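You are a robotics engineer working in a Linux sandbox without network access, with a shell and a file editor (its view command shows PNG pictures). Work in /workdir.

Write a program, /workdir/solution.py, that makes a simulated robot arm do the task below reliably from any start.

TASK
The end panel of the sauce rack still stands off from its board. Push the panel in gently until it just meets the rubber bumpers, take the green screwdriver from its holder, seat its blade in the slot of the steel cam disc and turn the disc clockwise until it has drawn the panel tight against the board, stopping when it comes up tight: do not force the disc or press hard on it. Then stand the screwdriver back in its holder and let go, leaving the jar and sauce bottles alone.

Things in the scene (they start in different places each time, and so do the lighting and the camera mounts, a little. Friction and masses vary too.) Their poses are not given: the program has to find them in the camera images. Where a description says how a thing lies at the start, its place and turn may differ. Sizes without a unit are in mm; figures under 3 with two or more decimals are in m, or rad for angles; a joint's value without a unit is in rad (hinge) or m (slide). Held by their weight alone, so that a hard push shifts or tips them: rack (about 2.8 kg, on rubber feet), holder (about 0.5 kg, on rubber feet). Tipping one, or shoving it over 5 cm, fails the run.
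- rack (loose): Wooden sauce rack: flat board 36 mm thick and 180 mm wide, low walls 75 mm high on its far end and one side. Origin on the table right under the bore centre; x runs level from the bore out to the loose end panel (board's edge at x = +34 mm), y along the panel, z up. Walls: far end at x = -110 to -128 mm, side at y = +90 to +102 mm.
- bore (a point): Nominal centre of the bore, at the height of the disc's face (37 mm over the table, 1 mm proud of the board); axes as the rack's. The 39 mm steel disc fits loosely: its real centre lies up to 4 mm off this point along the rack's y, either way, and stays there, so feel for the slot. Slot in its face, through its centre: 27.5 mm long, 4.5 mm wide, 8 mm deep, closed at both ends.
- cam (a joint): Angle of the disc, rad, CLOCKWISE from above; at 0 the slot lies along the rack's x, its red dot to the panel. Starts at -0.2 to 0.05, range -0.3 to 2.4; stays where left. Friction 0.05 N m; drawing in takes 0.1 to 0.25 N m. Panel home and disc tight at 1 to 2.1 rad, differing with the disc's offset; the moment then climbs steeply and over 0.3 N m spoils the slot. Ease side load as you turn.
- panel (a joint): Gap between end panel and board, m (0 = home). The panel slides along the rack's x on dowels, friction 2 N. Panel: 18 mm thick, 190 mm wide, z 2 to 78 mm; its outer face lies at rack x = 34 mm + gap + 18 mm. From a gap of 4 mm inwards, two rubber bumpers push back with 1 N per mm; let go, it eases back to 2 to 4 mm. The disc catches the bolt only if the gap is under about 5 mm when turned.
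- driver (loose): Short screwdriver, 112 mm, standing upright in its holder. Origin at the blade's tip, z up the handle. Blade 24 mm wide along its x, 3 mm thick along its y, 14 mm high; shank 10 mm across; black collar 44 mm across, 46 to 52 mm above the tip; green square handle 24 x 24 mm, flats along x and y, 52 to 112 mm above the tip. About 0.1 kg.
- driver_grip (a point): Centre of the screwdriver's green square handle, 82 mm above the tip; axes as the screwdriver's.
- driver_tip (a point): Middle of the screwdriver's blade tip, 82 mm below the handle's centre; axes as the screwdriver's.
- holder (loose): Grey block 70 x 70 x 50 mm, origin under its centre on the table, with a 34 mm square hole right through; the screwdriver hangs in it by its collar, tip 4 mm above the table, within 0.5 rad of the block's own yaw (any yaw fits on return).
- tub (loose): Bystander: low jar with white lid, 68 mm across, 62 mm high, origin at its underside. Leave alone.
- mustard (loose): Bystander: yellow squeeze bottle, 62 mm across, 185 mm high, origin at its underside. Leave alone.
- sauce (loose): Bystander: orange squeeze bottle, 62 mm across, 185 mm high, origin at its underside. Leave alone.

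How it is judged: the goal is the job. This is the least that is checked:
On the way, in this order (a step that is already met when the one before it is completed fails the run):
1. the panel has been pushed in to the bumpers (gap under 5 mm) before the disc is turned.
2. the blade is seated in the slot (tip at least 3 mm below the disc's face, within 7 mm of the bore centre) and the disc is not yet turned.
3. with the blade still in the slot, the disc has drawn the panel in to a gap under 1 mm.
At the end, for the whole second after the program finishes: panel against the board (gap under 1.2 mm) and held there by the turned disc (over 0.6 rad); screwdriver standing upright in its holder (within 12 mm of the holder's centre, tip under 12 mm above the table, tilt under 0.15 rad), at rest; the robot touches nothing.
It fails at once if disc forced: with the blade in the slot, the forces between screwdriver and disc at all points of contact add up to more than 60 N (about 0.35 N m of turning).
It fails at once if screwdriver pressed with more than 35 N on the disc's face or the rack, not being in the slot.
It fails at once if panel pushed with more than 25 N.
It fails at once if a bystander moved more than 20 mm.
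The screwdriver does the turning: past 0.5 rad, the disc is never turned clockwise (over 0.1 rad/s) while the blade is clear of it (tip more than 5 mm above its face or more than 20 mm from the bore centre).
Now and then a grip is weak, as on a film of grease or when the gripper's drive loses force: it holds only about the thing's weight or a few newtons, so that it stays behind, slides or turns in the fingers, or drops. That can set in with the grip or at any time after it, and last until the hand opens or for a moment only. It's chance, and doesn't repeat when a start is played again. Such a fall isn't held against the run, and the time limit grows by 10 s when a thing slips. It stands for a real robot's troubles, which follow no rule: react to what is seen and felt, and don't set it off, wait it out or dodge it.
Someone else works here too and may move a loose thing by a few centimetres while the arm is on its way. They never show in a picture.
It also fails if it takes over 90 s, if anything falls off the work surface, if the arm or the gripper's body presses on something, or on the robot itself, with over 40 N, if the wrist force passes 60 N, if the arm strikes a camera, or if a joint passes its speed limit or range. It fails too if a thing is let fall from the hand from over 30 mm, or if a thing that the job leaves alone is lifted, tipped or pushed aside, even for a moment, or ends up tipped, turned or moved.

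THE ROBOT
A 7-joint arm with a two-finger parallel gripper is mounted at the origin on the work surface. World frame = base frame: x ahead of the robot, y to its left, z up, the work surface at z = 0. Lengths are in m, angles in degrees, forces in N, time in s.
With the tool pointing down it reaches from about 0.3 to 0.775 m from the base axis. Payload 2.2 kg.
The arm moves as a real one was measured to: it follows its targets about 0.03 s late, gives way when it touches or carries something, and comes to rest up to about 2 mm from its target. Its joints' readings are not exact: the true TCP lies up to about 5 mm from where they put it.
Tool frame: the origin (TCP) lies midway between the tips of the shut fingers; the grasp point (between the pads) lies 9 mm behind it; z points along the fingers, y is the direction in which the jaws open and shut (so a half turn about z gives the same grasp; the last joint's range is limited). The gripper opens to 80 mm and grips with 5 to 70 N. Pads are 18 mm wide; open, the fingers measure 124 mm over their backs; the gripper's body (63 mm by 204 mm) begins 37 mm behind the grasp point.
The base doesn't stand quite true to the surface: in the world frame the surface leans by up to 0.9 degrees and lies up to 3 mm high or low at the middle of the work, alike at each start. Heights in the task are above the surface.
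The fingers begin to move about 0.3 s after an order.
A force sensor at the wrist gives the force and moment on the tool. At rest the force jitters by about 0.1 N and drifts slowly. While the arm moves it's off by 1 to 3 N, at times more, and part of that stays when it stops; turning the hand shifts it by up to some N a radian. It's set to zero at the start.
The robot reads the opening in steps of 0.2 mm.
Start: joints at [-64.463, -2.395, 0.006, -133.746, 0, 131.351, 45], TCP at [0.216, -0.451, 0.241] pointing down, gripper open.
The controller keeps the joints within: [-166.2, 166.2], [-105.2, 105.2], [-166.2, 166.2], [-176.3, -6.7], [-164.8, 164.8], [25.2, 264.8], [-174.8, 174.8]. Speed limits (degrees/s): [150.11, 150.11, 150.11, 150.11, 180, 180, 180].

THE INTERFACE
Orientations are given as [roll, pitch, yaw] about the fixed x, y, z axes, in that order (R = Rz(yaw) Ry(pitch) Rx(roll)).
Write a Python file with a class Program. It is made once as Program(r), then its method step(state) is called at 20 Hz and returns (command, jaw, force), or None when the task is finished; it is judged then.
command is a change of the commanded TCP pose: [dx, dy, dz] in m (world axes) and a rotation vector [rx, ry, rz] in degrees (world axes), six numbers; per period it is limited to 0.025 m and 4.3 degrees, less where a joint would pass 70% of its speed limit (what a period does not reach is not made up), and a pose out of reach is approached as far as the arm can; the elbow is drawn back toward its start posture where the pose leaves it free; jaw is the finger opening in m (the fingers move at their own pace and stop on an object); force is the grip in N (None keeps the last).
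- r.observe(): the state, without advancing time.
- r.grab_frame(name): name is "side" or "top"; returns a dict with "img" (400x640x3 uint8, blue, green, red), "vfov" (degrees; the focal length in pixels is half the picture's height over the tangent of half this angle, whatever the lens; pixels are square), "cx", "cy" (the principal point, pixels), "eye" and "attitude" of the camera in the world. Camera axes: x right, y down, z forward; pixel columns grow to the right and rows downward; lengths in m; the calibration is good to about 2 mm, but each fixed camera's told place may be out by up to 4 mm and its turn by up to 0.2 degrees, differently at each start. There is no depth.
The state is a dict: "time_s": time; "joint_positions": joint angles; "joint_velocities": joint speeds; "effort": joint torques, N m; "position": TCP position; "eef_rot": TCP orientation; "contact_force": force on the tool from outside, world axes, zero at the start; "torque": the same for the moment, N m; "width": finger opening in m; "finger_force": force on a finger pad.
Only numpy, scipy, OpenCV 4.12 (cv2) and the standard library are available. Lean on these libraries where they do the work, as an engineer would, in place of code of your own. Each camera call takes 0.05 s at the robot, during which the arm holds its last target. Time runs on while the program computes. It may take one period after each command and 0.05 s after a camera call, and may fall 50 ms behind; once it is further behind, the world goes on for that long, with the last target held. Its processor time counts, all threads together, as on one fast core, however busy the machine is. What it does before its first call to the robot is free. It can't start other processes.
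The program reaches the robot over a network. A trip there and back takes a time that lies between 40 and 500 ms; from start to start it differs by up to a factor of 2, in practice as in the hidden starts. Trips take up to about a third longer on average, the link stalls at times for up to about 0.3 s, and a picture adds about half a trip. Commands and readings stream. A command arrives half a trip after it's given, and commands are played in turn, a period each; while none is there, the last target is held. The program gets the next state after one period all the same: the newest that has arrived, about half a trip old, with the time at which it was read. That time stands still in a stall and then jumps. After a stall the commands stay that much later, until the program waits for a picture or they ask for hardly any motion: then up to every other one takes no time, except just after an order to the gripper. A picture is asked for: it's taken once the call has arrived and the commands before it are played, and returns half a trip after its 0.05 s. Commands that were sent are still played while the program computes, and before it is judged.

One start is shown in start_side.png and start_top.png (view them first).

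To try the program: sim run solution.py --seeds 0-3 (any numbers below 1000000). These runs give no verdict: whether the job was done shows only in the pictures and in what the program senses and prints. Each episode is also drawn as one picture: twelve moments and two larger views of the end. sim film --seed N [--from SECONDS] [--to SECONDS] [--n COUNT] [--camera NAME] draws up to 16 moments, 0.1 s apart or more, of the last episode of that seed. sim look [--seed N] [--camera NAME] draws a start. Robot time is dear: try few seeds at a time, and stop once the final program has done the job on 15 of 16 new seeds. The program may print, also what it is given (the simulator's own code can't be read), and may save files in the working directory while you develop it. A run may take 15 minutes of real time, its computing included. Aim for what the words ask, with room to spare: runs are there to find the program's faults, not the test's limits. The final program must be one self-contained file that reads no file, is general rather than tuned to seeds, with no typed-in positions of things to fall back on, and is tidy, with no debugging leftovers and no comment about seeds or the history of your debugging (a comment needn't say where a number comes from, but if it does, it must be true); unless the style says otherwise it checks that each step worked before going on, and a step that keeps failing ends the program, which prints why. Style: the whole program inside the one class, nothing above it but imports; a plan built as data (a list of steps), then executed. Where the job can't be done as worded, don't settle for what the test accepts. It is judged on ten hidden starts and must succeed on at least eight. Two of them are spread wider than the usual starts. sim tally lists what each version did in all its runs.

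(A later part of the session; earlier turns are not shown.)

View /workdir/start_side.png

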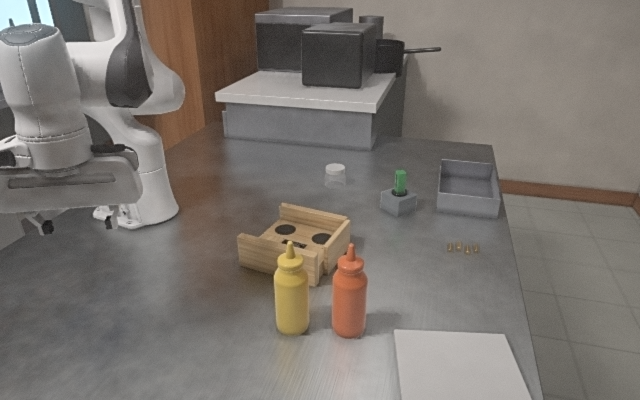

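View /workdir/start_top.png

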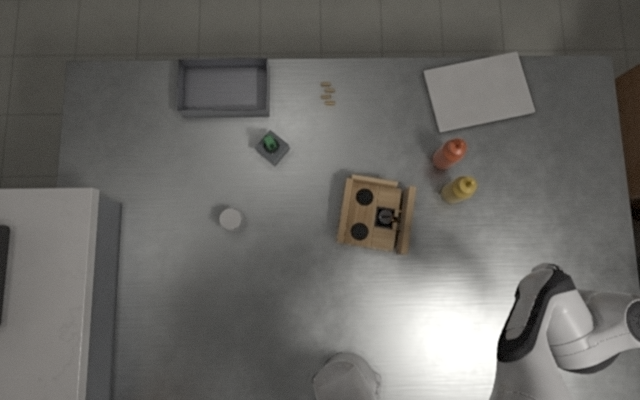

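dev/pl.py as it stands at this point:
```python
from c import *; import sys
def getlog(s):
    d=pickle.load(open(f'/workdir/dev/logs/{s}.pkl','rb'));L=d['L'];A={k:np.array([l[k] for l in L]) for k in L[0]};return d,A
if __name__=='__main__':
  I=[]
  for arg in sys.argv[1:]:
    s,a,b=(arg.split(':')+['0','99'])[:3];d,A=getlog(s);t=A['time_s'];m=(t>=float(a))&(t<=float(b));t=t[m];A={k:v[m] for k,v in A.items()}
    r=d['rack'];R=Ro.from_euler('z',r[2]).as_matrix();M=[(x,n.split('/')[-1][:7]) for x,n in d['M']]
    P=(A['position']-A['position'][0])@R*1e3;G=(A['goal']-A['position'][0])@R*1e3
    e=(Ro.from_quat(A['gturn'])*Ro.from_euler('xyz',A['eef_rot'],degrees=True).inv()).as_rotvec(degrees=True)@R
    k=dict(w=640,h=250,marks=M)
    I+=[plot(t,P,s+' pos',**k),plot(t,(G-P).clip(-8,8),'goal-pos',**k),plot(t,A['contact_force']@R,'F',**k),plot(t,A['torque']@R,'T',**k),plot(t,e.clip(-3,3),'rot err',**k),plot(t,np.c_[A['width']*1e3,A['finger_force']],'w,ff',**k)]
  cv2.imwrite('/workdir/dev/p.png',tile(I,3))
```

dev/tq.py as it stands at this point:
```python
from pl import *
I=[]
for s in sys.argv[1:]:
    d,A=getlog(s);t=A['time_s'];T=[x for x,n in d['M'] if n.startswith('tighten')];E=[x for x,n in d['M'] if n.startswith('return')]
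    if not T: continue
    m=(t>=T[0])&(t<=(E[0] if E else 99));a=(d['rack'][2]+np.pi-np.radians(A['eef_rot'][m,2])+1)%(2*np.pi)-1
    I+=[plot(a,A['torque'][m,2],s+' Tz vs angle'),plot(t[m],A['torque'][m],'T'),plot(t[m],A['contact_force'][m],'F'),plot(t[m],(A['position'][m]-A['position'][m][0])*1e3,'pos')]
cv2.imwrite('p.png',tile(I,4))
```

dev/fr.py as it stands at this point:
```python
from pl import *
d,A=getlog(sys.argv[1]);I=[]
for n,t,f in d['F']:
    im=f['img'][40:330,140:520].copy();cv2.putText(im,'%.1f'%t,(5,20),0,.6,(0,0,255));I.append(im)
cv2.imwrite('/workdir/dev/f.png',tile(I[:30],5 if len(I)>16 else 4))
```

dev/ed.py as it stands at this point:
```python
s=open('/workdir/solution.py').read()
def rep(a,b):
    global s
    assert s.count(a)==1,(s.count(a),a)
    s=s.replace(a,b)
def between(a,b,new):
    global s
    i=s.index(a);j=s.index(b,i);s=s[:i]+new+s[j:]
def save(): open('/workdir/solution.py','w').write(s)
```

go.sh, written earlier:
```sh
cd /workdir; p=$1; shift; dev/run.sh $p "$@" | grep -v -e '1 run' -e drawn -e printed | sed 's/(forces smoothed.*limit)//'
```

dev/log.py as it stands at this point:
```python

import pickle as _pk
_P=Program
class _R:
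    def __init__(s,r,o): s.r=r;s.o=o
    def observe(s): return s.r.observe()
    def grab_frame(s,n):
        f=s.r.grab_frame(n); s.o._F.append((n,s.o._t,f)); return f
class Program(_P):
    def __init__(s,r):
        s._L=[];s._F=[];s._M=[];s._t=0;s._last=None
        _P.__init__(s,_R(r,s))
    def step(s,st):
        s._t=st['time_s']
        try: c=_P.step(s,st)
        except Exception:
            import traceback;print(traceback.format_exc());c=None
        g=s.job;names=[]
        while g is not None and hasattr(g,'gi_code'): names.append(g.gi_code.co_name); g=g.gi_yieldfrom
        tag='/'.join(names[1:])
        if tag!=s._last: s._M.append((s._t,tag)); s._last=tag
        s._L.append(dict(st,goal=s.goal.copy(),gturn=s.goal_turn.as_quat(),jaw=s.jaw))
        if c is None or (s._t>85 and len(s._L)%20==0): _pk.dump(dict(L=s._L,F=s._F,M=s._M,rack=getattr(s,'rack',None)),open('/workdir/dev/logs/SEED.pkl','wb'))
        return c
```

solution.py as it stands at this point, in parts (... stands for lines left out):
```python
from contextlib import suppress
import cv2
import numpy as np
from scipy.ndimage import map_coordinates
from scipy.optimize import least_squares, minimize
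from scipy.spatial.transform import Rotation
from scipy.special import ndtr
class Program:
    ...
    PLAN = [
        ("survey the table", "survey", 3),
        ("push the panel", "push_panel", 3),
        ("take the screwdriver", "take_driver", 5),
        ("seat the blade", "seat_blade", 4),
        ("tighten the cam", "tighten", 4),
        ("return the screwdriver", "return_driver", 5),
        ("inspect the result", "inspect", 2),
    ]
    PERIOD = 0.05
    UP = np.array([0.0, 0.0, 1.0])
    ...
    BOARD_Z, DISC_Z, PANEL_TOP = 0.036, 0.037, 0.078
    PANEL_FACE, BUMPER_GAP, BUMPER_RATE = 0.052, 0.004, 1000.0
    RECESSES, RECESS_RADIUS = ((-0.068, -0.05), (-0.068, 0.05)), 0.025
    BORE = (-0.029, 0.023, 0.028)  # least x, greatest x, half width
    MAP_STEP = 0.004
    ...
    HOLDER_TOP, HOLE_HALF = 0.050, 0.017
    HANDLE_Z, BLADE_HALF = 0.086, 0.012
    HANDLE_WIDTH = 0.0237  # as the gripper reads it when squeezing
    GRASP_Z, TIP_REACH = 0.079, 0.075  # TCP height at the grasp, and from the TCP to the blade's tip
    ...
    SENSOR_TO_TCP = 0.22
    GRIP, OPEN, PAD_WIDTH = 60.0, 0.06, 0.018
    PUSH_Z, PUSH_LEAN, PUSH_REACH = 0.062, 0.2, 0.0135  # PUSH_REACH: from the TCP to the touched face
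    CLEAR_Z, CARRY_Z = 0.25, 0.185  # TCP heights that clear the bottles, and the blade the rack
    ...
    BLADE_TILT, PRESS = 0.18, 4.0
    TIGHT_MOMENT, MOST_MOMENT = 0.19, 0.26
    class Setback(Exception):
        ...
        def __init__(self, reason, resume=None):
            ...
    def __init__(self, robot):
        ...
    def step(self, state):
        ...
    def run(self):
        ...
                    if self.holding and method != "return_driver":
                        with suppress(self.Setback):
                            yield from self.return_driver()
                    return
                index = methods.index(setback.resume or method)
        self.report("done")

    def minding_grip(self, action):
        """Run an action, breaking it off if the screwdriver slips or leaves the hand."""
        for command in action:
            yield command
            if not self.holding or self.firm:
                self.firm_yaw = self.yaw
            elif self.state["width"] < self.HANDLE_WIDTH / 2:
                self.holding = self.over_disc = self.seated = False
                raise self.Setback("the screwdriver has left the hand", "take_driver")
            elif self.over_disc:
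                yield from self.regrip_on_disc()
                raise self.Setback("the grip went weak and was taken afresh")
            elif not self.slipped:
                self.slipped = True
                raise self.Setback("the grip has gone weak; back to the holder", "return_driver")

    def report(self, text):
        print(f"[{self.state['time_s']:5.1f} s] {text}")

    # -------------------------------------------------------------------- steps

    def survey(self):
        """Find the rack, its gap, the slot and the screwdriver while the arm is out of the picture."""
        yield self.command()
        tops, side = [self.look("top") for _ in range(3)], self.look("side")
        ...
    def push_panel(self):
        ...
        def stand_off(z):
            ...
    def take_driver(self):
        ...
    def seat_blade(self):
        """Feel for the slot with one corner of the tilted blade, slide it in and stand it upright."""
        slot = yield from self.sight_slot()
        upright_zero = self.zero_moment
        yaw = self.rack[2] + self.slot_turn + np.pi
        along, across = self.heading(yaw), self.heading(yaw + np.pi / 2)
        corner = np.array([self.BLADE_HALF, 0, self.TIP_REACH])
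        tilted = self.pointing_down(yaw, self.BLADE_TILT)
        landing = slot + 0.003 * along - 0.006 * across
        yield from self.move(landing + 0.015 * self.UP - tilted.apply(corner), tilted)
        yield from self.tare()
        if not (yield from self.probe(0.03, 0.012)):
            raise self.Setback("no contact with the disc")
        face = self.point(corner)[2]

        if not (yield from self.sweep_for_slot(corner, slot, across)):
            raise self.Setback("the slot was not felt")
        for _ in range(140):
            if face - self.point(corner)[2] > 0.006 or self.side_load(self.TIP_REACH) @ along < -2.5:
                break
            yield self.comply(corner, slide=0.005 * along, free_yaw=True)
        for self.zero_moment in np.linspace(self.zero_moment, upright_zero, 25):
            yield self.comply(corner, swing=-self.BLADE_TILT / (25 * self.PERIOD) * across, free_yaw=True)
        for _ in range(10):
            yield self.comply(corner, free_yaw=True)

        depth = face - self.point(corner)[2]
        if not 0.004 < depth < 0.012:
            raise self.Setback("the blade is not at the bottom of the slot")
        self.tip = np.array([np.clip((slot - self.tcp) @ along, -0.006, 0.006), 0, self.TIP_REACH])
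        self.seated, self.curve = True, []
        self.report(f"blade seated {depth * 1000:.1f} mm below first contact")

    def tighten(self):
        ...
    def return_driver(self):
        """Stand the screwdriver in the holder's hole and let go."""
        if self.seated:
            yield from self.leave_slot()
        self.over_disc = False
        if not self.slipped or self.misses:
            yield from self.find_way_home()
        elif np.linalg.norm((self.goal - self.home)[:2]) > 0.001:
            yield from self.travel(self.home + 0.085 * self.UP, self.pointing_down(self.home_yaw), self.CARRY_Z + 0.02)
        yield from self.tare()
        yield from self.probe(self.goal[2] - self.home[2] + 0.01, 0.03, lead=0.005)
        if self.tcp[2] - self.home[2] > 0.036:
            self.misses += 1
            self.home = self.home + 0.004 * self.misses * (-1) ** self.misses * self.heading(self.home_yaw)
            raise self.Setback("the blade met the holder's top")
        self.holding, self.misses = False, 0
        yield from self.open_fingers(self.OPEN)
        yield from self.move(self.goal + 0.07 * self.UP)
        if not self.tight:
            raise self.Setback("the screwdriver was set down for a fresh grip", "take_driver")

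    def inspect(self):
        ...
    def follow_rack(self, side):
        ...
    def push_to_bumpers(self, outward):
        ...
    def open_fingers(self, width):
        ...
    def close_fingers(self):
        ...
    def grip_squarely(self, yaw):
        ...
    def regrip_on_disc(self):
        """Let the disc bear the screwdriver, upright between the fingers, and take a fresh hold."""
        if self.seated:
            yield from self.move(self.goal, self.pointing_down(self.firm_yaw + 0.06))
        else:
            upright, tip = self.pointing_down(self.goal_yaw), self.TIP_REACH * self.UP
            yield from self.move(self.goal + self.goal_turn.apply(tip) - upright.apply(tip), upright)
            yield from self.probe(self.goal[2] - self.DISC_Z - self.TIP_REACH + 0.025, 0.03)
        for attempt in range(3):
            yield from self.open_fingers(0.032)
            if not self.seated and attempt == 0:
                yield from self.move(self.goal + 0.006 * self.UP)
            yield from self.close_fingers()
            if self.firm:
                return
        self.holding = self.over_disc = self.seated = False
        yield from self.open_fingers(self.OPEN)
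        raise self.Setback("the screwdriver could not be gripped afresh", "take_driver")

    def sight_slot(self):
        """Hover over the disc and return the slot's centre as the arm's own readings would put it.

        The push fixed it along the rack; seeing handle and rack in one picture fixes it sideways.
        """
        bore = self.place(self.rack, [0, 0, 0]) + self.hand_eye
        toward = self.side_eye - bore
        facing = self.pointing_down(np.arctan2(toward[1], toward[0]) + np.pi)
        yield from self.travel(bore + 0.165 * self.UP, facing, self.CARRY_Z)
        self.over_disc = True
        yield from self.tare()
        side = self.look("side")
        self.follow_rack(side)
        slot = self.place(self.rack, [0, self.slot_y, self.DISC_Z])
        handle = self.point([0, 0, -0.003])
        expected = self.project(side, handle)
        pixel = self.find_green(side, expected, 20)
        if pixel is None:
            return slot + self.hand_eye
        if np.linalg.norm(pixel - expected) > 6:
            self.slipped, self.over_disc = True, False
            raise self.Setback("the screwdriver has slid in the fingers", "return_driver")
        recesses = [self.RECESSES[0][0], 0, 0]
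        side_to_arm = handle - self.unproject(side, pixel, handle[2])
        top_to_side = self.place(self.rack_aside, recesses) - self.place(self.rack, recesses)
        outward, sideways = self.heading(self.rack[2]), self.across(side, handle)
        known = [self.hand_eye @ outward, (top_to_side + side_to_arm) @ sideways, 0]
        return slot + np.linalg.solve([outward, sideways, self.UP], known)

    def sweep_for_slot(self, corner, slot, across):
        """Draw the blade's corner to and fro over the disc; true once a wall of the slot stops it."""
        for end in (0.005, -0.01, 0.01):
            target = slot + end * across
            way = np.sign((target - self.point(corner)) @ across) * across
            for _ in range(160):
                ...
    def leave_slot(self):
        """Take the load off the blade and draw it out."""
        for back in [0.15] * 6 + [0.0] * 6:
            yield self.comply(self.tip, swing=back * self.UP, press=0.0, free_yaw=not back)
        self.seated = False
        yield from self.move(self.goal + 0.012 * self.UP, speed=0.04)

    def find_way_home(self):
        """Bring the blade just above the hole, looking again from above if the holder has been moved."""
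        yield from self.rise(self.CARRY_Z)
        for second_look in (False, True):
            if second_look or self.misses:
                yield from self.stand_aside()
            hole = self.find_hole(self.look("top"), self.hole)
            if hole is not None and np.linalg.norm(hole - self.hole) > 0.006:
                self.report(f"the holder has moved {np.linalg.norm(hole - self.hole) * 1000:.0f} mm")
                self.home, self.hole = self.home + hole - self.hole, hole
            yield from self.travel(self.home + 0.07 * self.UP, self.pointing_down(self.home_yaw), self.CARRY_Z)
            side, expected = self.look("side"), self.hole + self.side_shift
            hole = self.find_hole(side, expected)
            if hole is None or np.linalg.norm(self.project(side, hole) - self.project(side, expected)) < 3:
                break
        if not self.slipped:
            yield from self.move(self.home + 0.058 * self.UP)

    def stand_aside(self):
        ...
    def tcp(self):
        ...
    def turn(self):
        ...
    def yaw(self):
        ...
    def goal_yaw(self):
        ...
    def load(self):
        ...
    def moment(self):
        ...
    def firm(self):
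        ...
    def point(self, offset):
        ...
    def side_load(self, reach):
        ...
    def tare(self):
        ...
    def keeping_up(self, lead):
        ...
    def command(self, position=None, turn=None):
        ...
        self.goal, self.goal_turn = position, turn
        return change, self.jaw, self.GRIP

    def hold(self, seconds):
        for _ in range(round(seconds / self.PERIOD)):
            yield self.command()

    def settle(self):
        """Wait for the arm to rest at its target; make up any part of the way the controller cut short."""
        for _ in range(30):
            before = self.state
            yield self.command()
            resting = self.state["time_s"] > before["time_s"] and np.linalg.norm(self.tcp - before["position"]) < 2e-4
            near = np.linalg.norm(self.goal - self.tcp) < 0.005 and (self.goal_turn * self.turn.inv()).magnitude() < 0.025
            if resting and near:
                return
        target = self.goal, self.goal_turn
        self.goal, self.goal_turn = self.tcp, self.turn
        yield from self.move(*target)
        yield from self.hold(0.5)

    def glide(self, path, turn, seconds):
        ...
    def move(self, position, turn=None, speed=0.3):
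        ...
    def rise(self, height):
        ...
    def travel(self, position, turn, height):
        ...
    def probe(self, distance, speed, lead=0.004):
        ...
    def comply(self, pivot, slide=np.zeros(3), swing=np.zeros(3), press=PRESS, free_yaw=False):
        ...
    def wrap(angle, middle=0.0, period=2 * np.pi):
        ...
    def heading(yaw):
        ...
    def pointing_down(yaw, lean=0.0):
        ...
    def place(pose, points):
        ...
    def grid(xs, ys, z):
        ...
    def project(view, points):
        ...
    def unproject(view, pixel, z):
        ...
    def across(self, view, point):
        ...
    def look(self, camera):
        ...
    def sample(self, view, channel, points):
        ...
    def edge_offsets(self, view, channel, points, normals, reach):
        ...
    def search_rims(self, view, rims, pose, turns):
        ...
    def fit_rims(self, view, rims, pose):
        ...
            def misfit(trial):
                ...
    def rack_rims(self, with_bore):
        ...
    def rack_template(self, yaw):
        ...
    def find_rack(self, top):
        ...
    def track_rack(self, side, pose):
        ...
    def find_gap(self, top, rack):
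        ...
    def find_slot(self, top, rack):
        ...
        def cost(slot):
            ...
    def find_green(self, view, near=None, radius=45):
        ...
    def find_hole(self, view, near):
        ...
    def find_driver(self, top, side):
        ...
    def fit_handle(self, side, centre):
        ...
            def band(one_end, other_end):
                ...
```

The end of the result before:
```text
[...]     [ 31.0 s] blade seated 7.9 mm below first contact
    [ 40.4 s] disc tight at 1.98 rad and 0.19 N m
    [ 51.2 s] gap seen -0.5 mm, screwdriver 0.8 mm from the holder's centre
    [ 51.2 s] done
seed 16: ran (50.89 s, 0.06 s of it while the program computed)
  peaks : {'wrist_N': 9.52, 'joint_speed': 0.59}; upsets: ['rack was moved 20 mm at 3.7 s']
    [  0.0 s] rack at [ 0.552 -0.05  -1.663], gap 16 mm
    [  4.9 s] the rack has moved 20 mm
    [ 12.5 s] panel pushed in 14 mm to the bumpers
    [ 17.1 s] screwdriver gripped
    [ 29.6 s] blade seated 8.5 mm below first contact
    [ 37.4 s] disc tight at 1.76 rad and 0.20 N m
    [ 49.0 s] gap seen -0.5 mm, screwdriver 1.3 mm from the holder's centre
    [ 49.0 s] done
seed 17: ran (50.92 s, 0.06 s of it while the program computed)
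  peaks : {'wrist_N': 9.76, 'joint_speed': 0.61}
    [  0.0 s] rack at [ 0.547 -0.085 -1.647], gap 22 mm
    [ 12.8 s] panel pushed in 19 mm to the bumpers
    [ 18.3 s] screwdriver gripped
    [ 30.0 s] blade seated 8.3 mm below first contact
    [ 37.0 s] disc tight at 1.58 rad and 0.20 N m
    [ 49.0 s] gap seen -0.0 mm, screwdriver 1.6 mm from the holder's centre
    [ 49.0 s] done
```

```bash
cd /workdir/dev; python3 pl.py 13:17:23 14:20:28 12:39:54; cp p.png p1.png; python3 tq.py 13 14 16 17 5; python3 fr.py 12
```

View /workdir/dev/p1.png

View /workdir/dev/p.png

View /workdir/dev/f.png

```text
Traceback (most recent call last):
  File "/workdir/dev/tq.py", line 8, in <module>
    cv2.imwrite('p.png',tile(I,4))
                        ~~~~^^^^^
  File "/workdir/dev/c.py", line 27, in tile
    ims=list(ims)+[np.zeros_like(ims[0])]*(-len(ims)%n)
                                 ~~~^^^
IndexError: list index out of range
```

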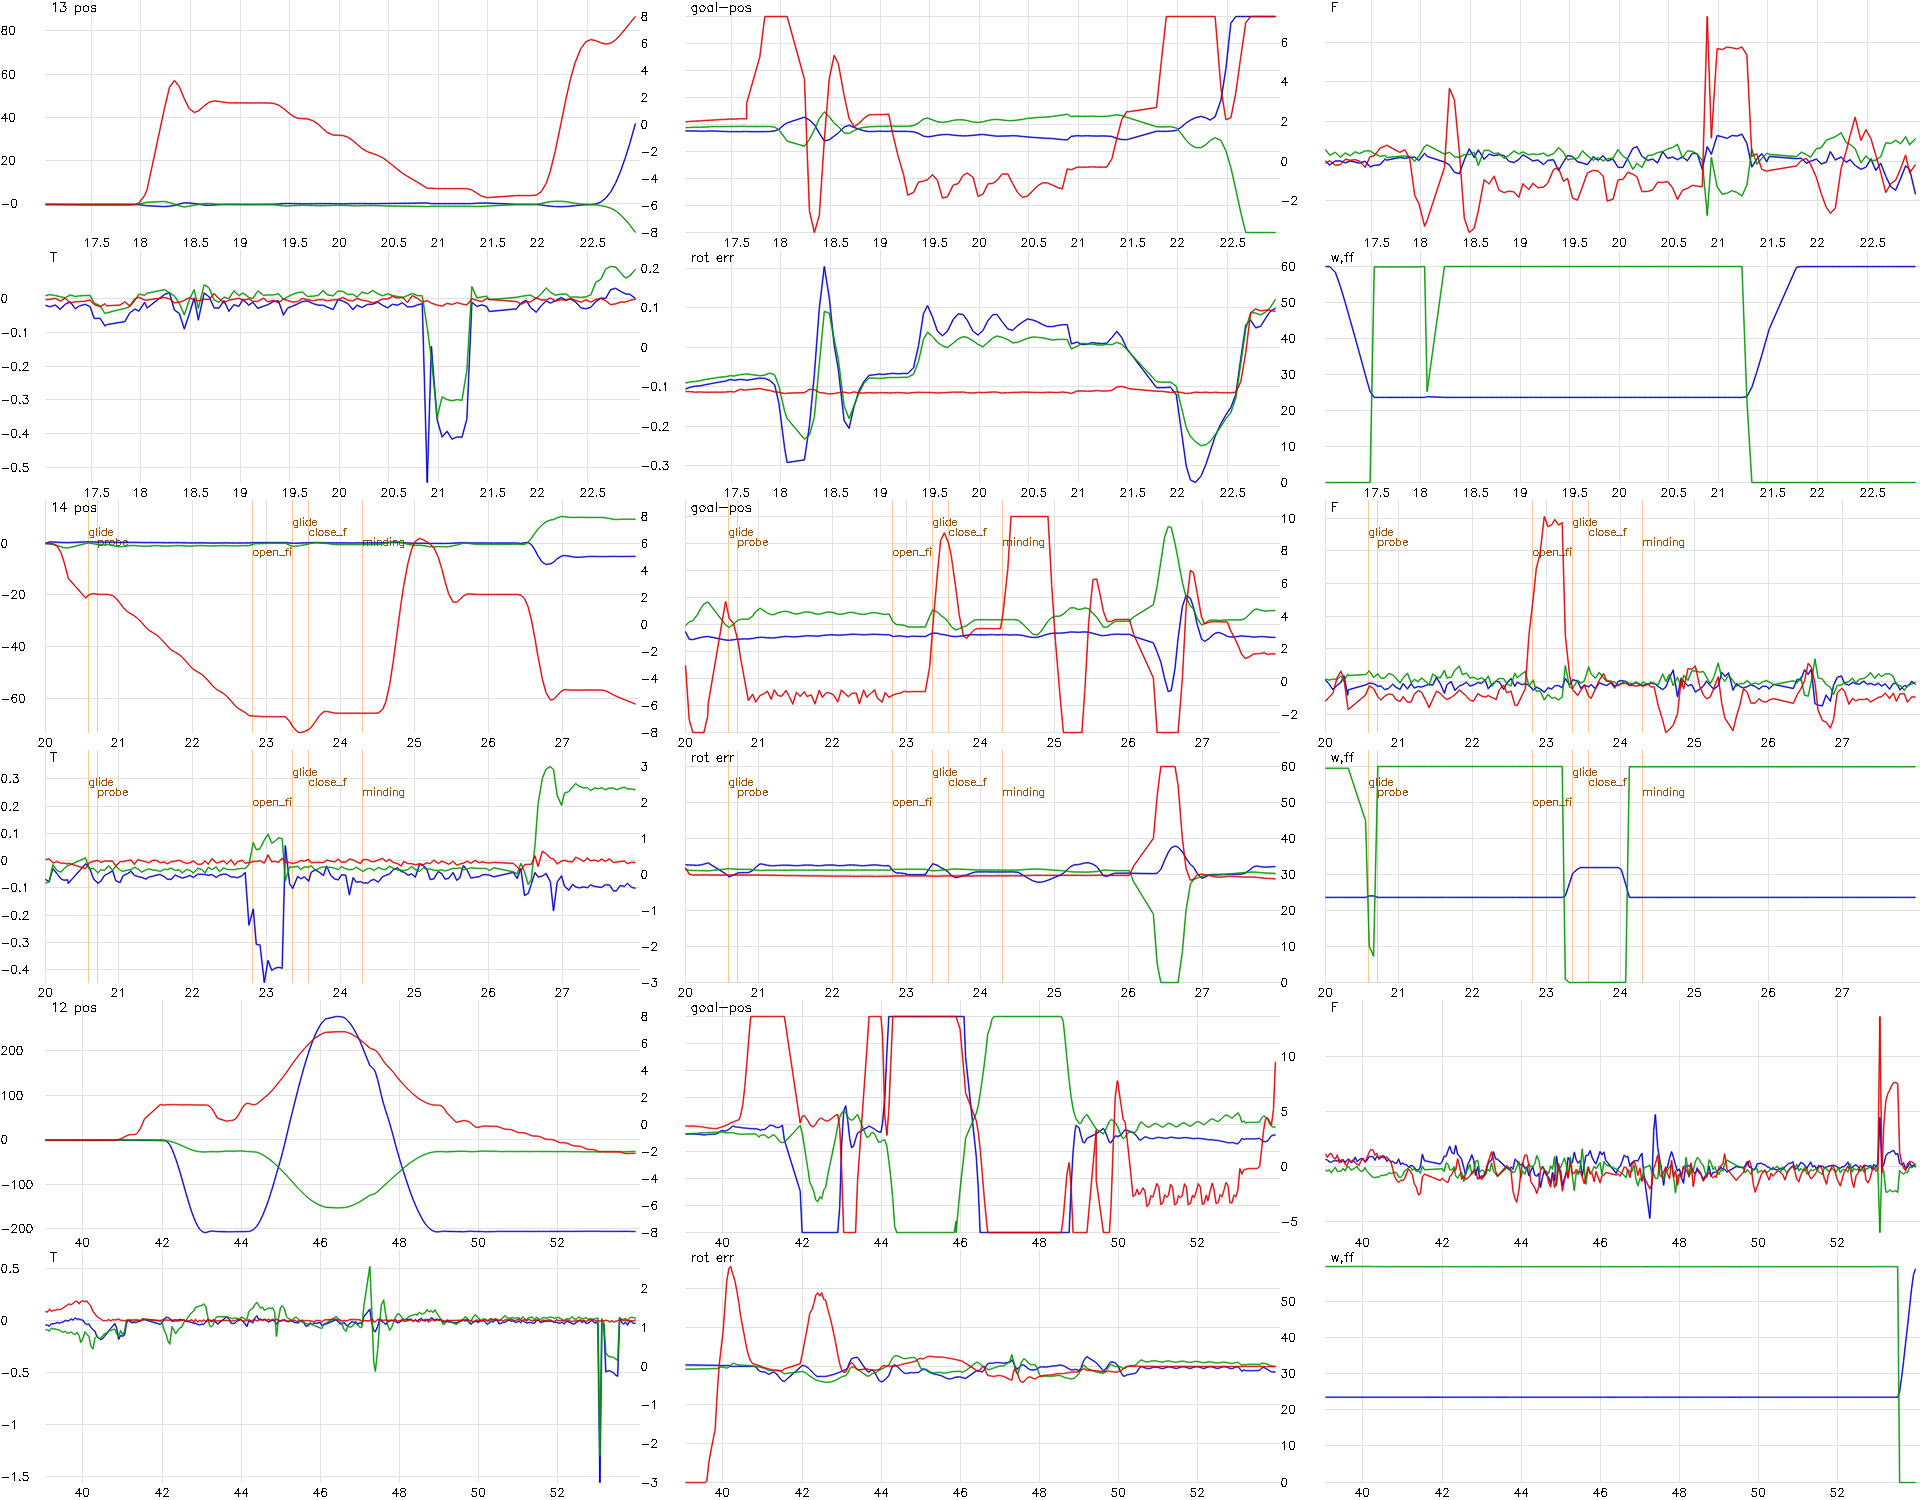

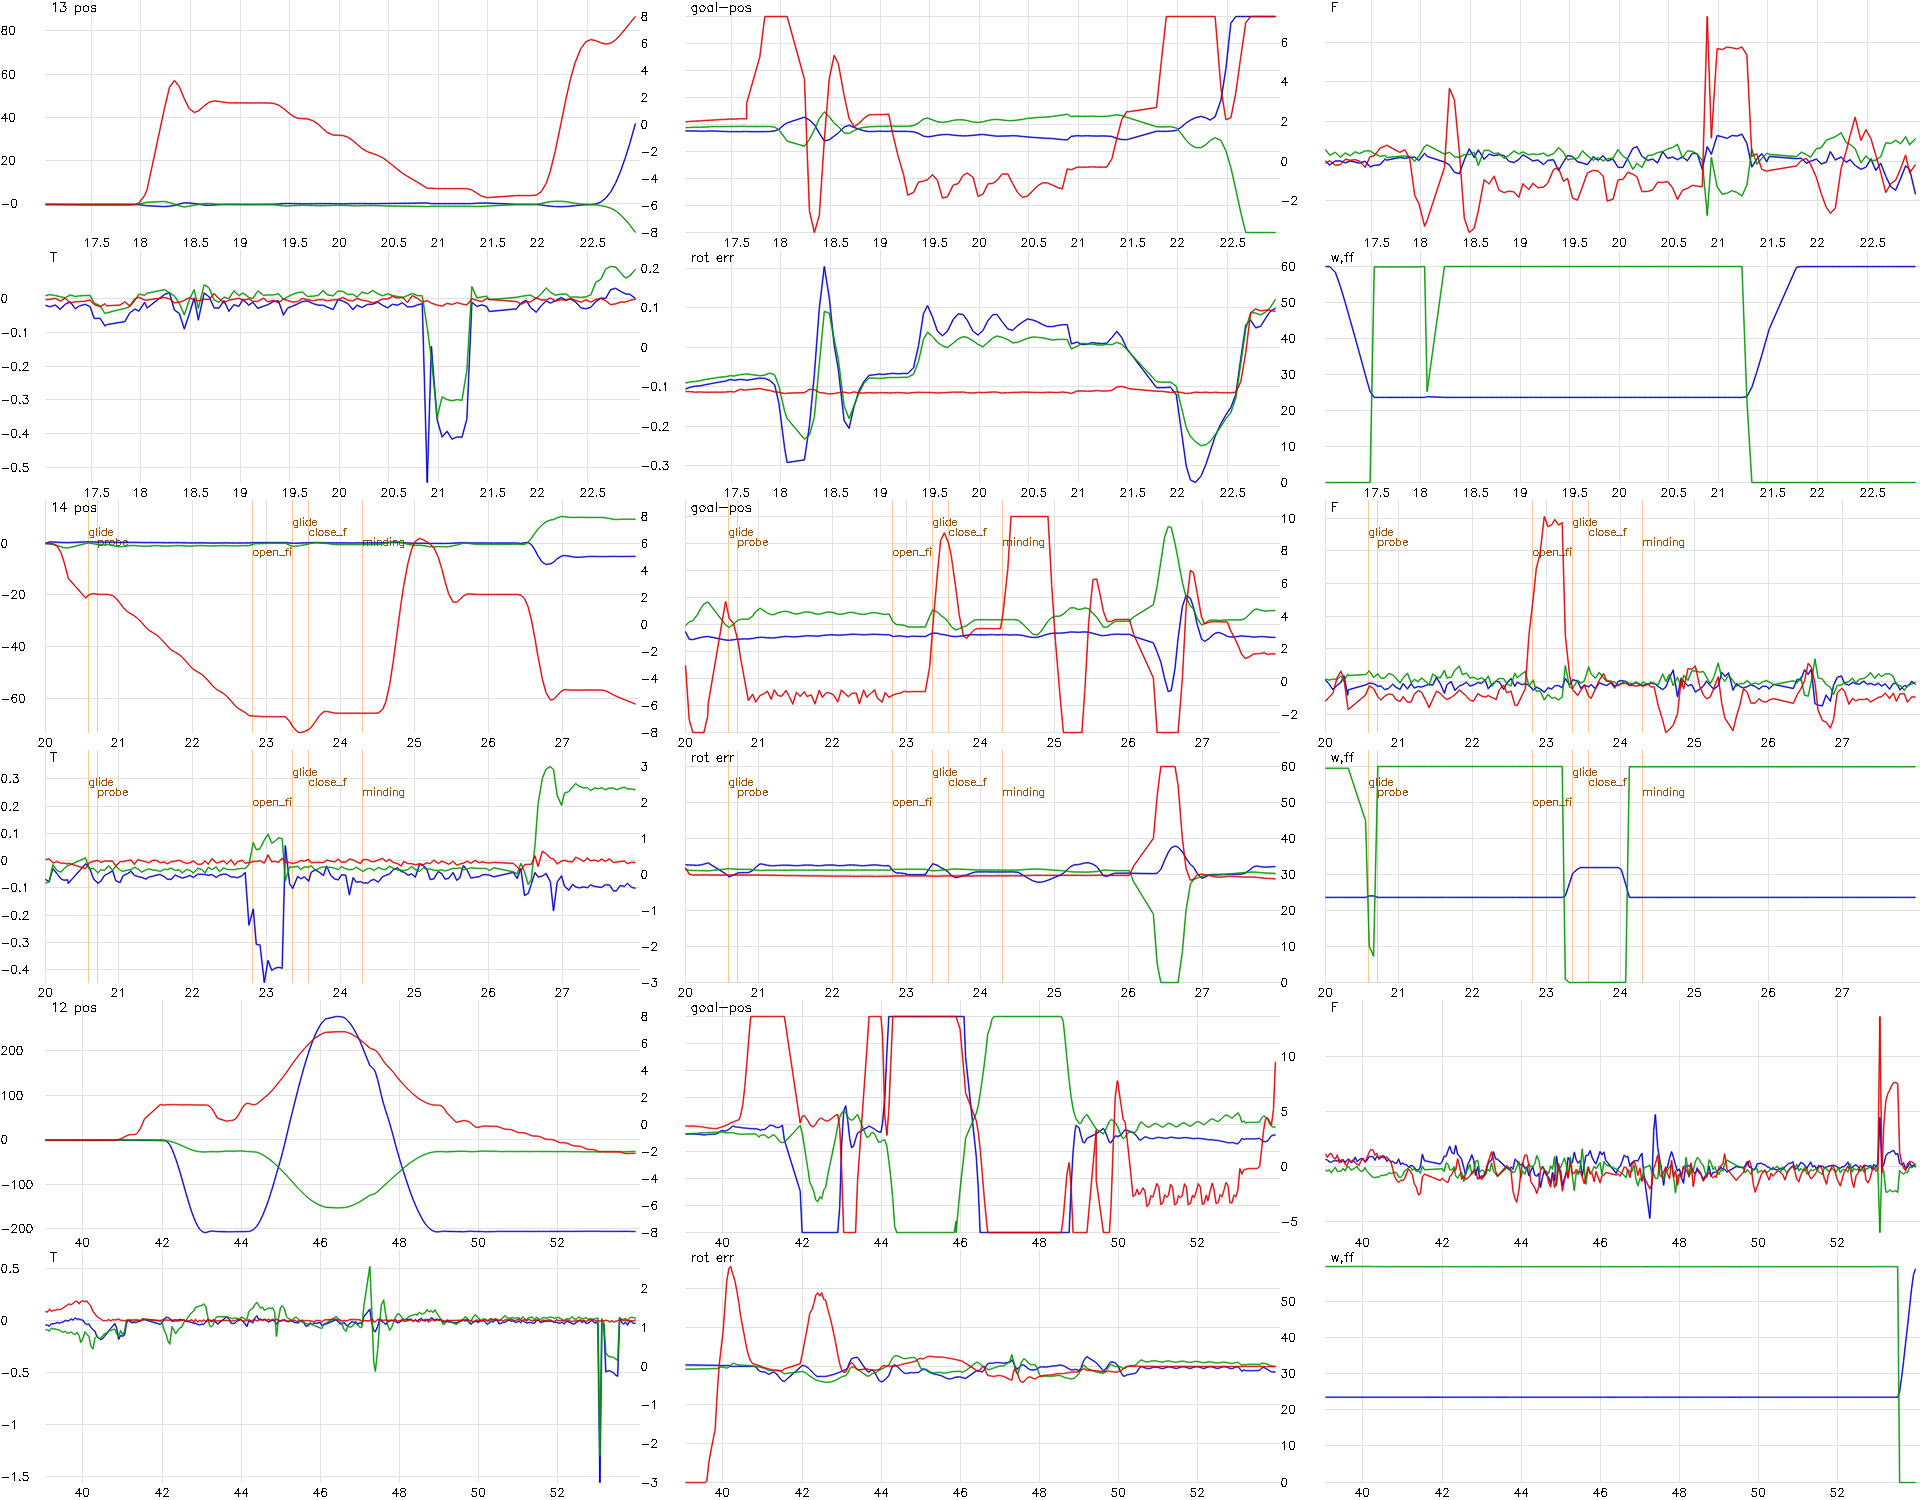

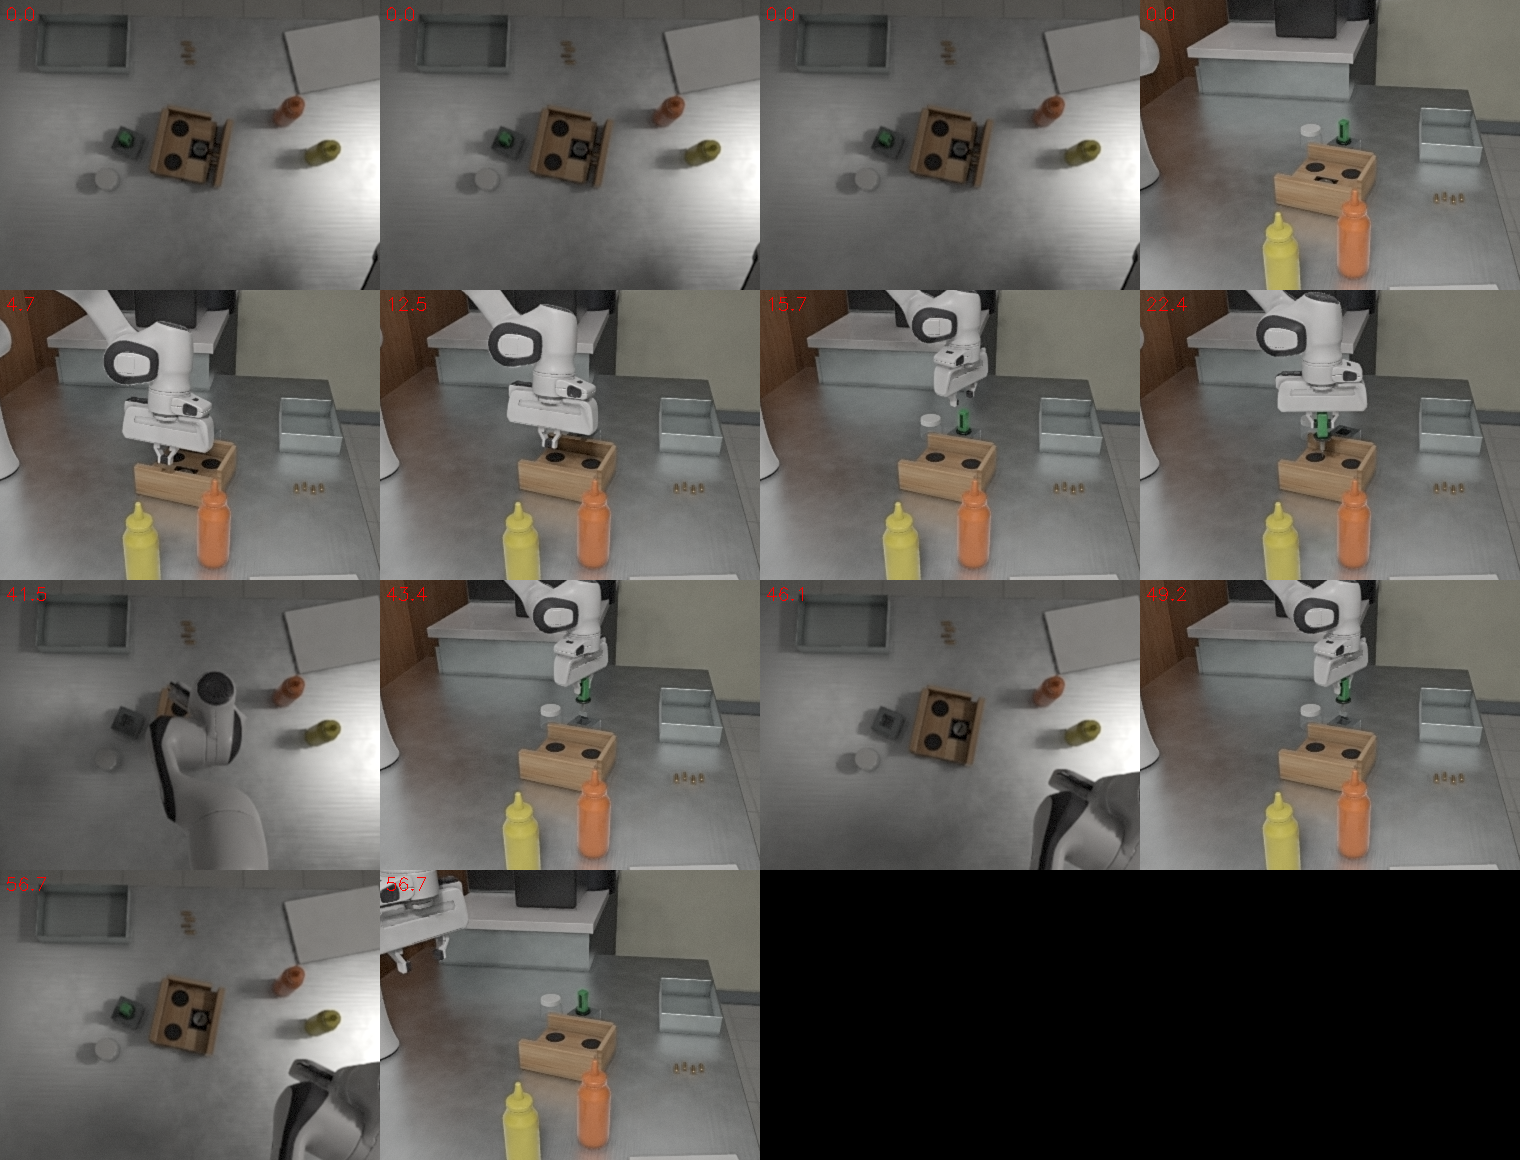

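```bash
cd /workdir; python3 - <<'E'
import sys;sys.path.insert(0,'dev')
from ed import *
between('    def minding_grip','    def report(','''    def minding_grip(self, action):
        """Run an action, breaking it off if the screwdriver slips or leaves the hand."""
        for command in action:
            yield command
            if not self.holding or self.firm:
                self.firm_yaw = self.yaw
            elif self.state["width"] < self.HANDLE_WIDTH / 2:
                self.holding = self.over_disc = self.seated = False
                yield from self.brake(command)
                raise self.Setback("the screwdriver has left the hand", "inspect" if self.tight else "take_driver")
            elif self.over_disc:
                yield from self.brake(command)
                yield from self.regrip_on_disc()
                raise self.Setback("the grip went weak and was taken afresh")
            elif not self.slipped:
                self.slipped = True
                yield from self.brake(command)
                raise self.Setback("the grip has gone weak; back to the holder", "return_driver")

''')
rep('''    def settle(self)''','''    def brake(self, last_command):
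        """Let the motion of the last command die away without a jolt."""
        shift, swing = np.split(last_command[0], 2)
        for share in (0.8, 0.6, 0.4, 0.2) if np.linalg.norm(shift) > 0.002 else ():
            yield self.command(self.goal + share * shift, Rotation.from_rotvec(share * swing, degrees=True) * self.goal_turn)

    def settle(self)''')
rep('''        self.holding = self.over_disc = self.seated = False
        yield from self.open_fingers(self.OPEN)
        raise self.Setback("the screwdriver could not be gripped afresh", "take_driver")
''','''        self.slipped, self.over_disc = True, False
        raise self.Setback("the screwdriver could not be gripped afresh", "return_driver")
''')
rep('yield from self.travel(self.home + 0.07 * self.UP, self.pointing_down(self.home_yaw), self.CARRY_Z)','yield from self.travel(self.home + 0.085 * self.UP, self.pointing_down(self.home_yaw), self.CARRY_Z)')
save()
E
sed -i "s/while g is not None and hasattr(g,'gi_code'): names.append(g.gi_code.co_name); g=g.gi_yieldfrom/while g is not None and hasattr(g,'gi_code'):\n            n=g.gi_code.co_name; g2=g.gi_yieldfrom\n            if n=='minding_grip' and g2 is None: g2=g.gi_frame.f_locals['action']\n            elif n!='minding_grip': names.append(n)\n            g=g2/" dev/log.py
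cat > dev/inj.py <<'E'

_Q=Program
class Program(_Q):
    _weak=None;_n=0
    def step(s,st):
        c=_Q.step(s,st)
        if c is None: return c
        g=s.job.gi_yieldfrom; a=g.gi_frame.f_locals.get('action') if g is not None and g.gi_frame else None
        name=a.gi_code.co_name if a else ''
        sub=a.gi_yieldfrom.gi_code.co_name if a and a.gi_yieldfrom else ''
        mode=SEED%4
        hit=[name=='tighten' and s.curve and s.curve[-1][0]>1.3, sub=='sweep_for_slot', sub=='sight_slot', sub=='find_way_home'][mode]
        s._n+=bool(hit)
        if s._weak is None and s._n>[0,20,20,25][mode]: s._weak=True; print('INJECT',st['time_s'])
        if s._weak and c[1]>0.03: s._weak=False
        return (c[0],c[1],5.0 if s._weak else c[2])
E
cat solution.py dev/inj.py > dev/xi.py; dev/go.sh dev/xi.py 20 21 22 23; cd dev; python3 tq.py 20 21 22 23
```

View /workdir/dev/p.png

```text
seed 20: ran (52.18 s, 0.06 s of it while the program computed)
  peaks : {'wrist_N': 9.79, 'joint_speed': 0.47}; upsets: ['rack was moved 26 mm at 3.5 s']
    [  0.0 s] rack at [ 0.568 -0.094 -1.556], gap 19 mm
    [  4.8 s] the rack has moved 26 mm
    [ 12.2 s] panel pushed in 16 mm to the bumpers
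    [ 17.1 s] screwdriver gripped
    [ 29.1 s] blade seated 8.1 mm below first contact
    INJECT 34.3667
    [ 36.4 s] tighten the cam: the grip went weak and was taken afresh
    [ 39.1 s] disc tight at 1.64 rad and 0.20 N m
    [ 50.6 s] gap seen -1.0 mm, screwdriver 1.5 mm from the holder's centre
    [ 50.6 s] done
seed 21: stopped at 110.01 s: out of time (110.01 s, 0.06 s of it while the program computed)
  peaks : {'wrist_N': 9.53, 'joint_speed': 0.58}
    [  0.0 s] rack at [ 0.466  0.037 -1.817], gap 18 mm
    [ 11.4 s] panel pushed in 15 mm to the bumpers
    [ 17.5 s] gripping again: 24.0 mm, 8 N
    [ 19.0 s] gripping again: 24.0 mm, 11 N
    [ 20.4 s] screwdriver gripped
    [ 21.2 s] seat the blade: the grip has gone weak; back to the holder
    [ 27.6 s] return the screwdriver: the screwdriver was set down for a fresh grip
    [ 36.3 s] gripping again: 28.1 mm, 54 N
    [ 38.0 s] gripping again: 30.5 mm, 60 N
    [ 39.7 s] gripping again: 26.7 mm, 56 N
    [ 41.4 s] screwdriver gripped
    INJECT 48.0833
    [ 56.7 s] seat the blade: the screwdriver could not be gripped afresh
    [ 56.7 s] return the screwdriver: the screwdriver has left the hand
    [ 65.3 s] gripping again: 0.4 mm, 0 N
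    [ 68.2 s] gripping again: 0.4 mm, 0 N
    [ 71.0 s] gripping again: 0.4 mm, 0 N
    [ 73.9 s] gripping again: 0.4 mm, 0 N
    [ 76.7 s] gripping again: 0.4 mm, 0 N
    [ 77.6 s] take the screwdriver: no firm grip on the handle
    [ 85.4 s] gripping again: 0.4 mm, 0 N
    [ 88.3 s] gripping again: 0.4 mm, 0 N
    [ 91.2 s] gripping again: 0.4 mm, 0 N
    [ 94.0 s] gripping again: 0.4 mm, 0 N
    [ 96.9 s] gripping again: 0.4 mm, 0 N
    [ 97.7 s] take the screwdriver: no firm grip on the handle
    [105.6 s] gripping again: 0.4 mm, 0 N
    [108.4 s] gripping again: 0.4 mm, 0 N
seed 22: ran (96.12 s, 0.06 s of it while the program computed)
  peaks : {'wrist_N': 9.4, 'joint_speed': 0.61}
    [  0.0 s] rack at [ 0.562 -0.055 -1.481], gap 17 mm
    [ 12.9 s] panel pushed in 14 mm to the bumpers
    [ 18.3 s] screwdriver gripped
    INJECT 20.0167
    [ 20.4 s] seat the blade: the grip has gone weak; back to the holder
    [ 29.6 s] return the screwdriver: the screwdriver was set down for a fresh grip
    [ 38.1 s] gripping again: 24.0 mm, 8 N
    [ 39.5 s] screwdriver gripped
    [ 51.3 s] blade seated 6.7 mm below first contact
    [ 53.9 s] tighten the cam: the blade turns without the disc
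    [ 64.7 s] seat the blade: the blade is not at the bottom of the slot
    [ 76.5 s] seat the blade: the blade is not at the bottom of the slot
    [ 88.0 s] seat the blade: the blade is not at the bottom of the slot
    [ 88.0 s] giving up: could not seat the blade
seed 23: ran (49.24 s, 0.06 s of it while the program computed)
  peaks : {'wrist_N': 5.08, 'joint_speed': 0.53}; upsets: ['rack was moved 27 mm at 3.4 s']
    [  0.0 s] rack at [ 0.523  0.042 -1.811], gap 11 mm
    [  4.8 s] the rack has moved 27 mm
    [ 12.6 s] panel pushed in 9 mm to the bumpers
    [ 17.6 s] screwdriver gripped
    [ 29.4 s] blade seated 5.7 mm below first contact
    [ 41.6 s] tighten the cam: the disc does not come tight
    [ 41.6 s] tighten the cam: the disc does not come tight
    [ 41.6 s] tighten the cam: the disc does not come tight
    [ 41.6 s] tighten the cam: the disc does not come tight
    [ 41.6 s] giving up: could not tighten the cam
Traceback (most recent call last):
  File "/workdir/dev/tq.py", line 7, in <module>
    I+=[plot(a,A['torque'][m,2],s+' Tz vs angle'),plot(t[m],A['torque'][m],'T'),plot(t[m],A['contact_force'][m],'F'),plot(t[m],(A['position'][m]-A['position'][m][0])*1e3,'pos')]
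        ~~~~^^^^^^^^^^^^^^^^^^^^^^^^^^^^^^^^^^^^^
  File "/workdir/dev/c.py", line 15, in plot
    im=np.full((h,w,3),255,np.uint8);Y=np.asarray(Y,float).reshape(len(x),-1);x=np.asarray(x,float)
                                       ~~~~~~~~~~~~~~~~~~~~~~~~~~~^^^^^^^^^^^
ValueError: cannot reshape array of size 0 into shape (0,newaxis)
```

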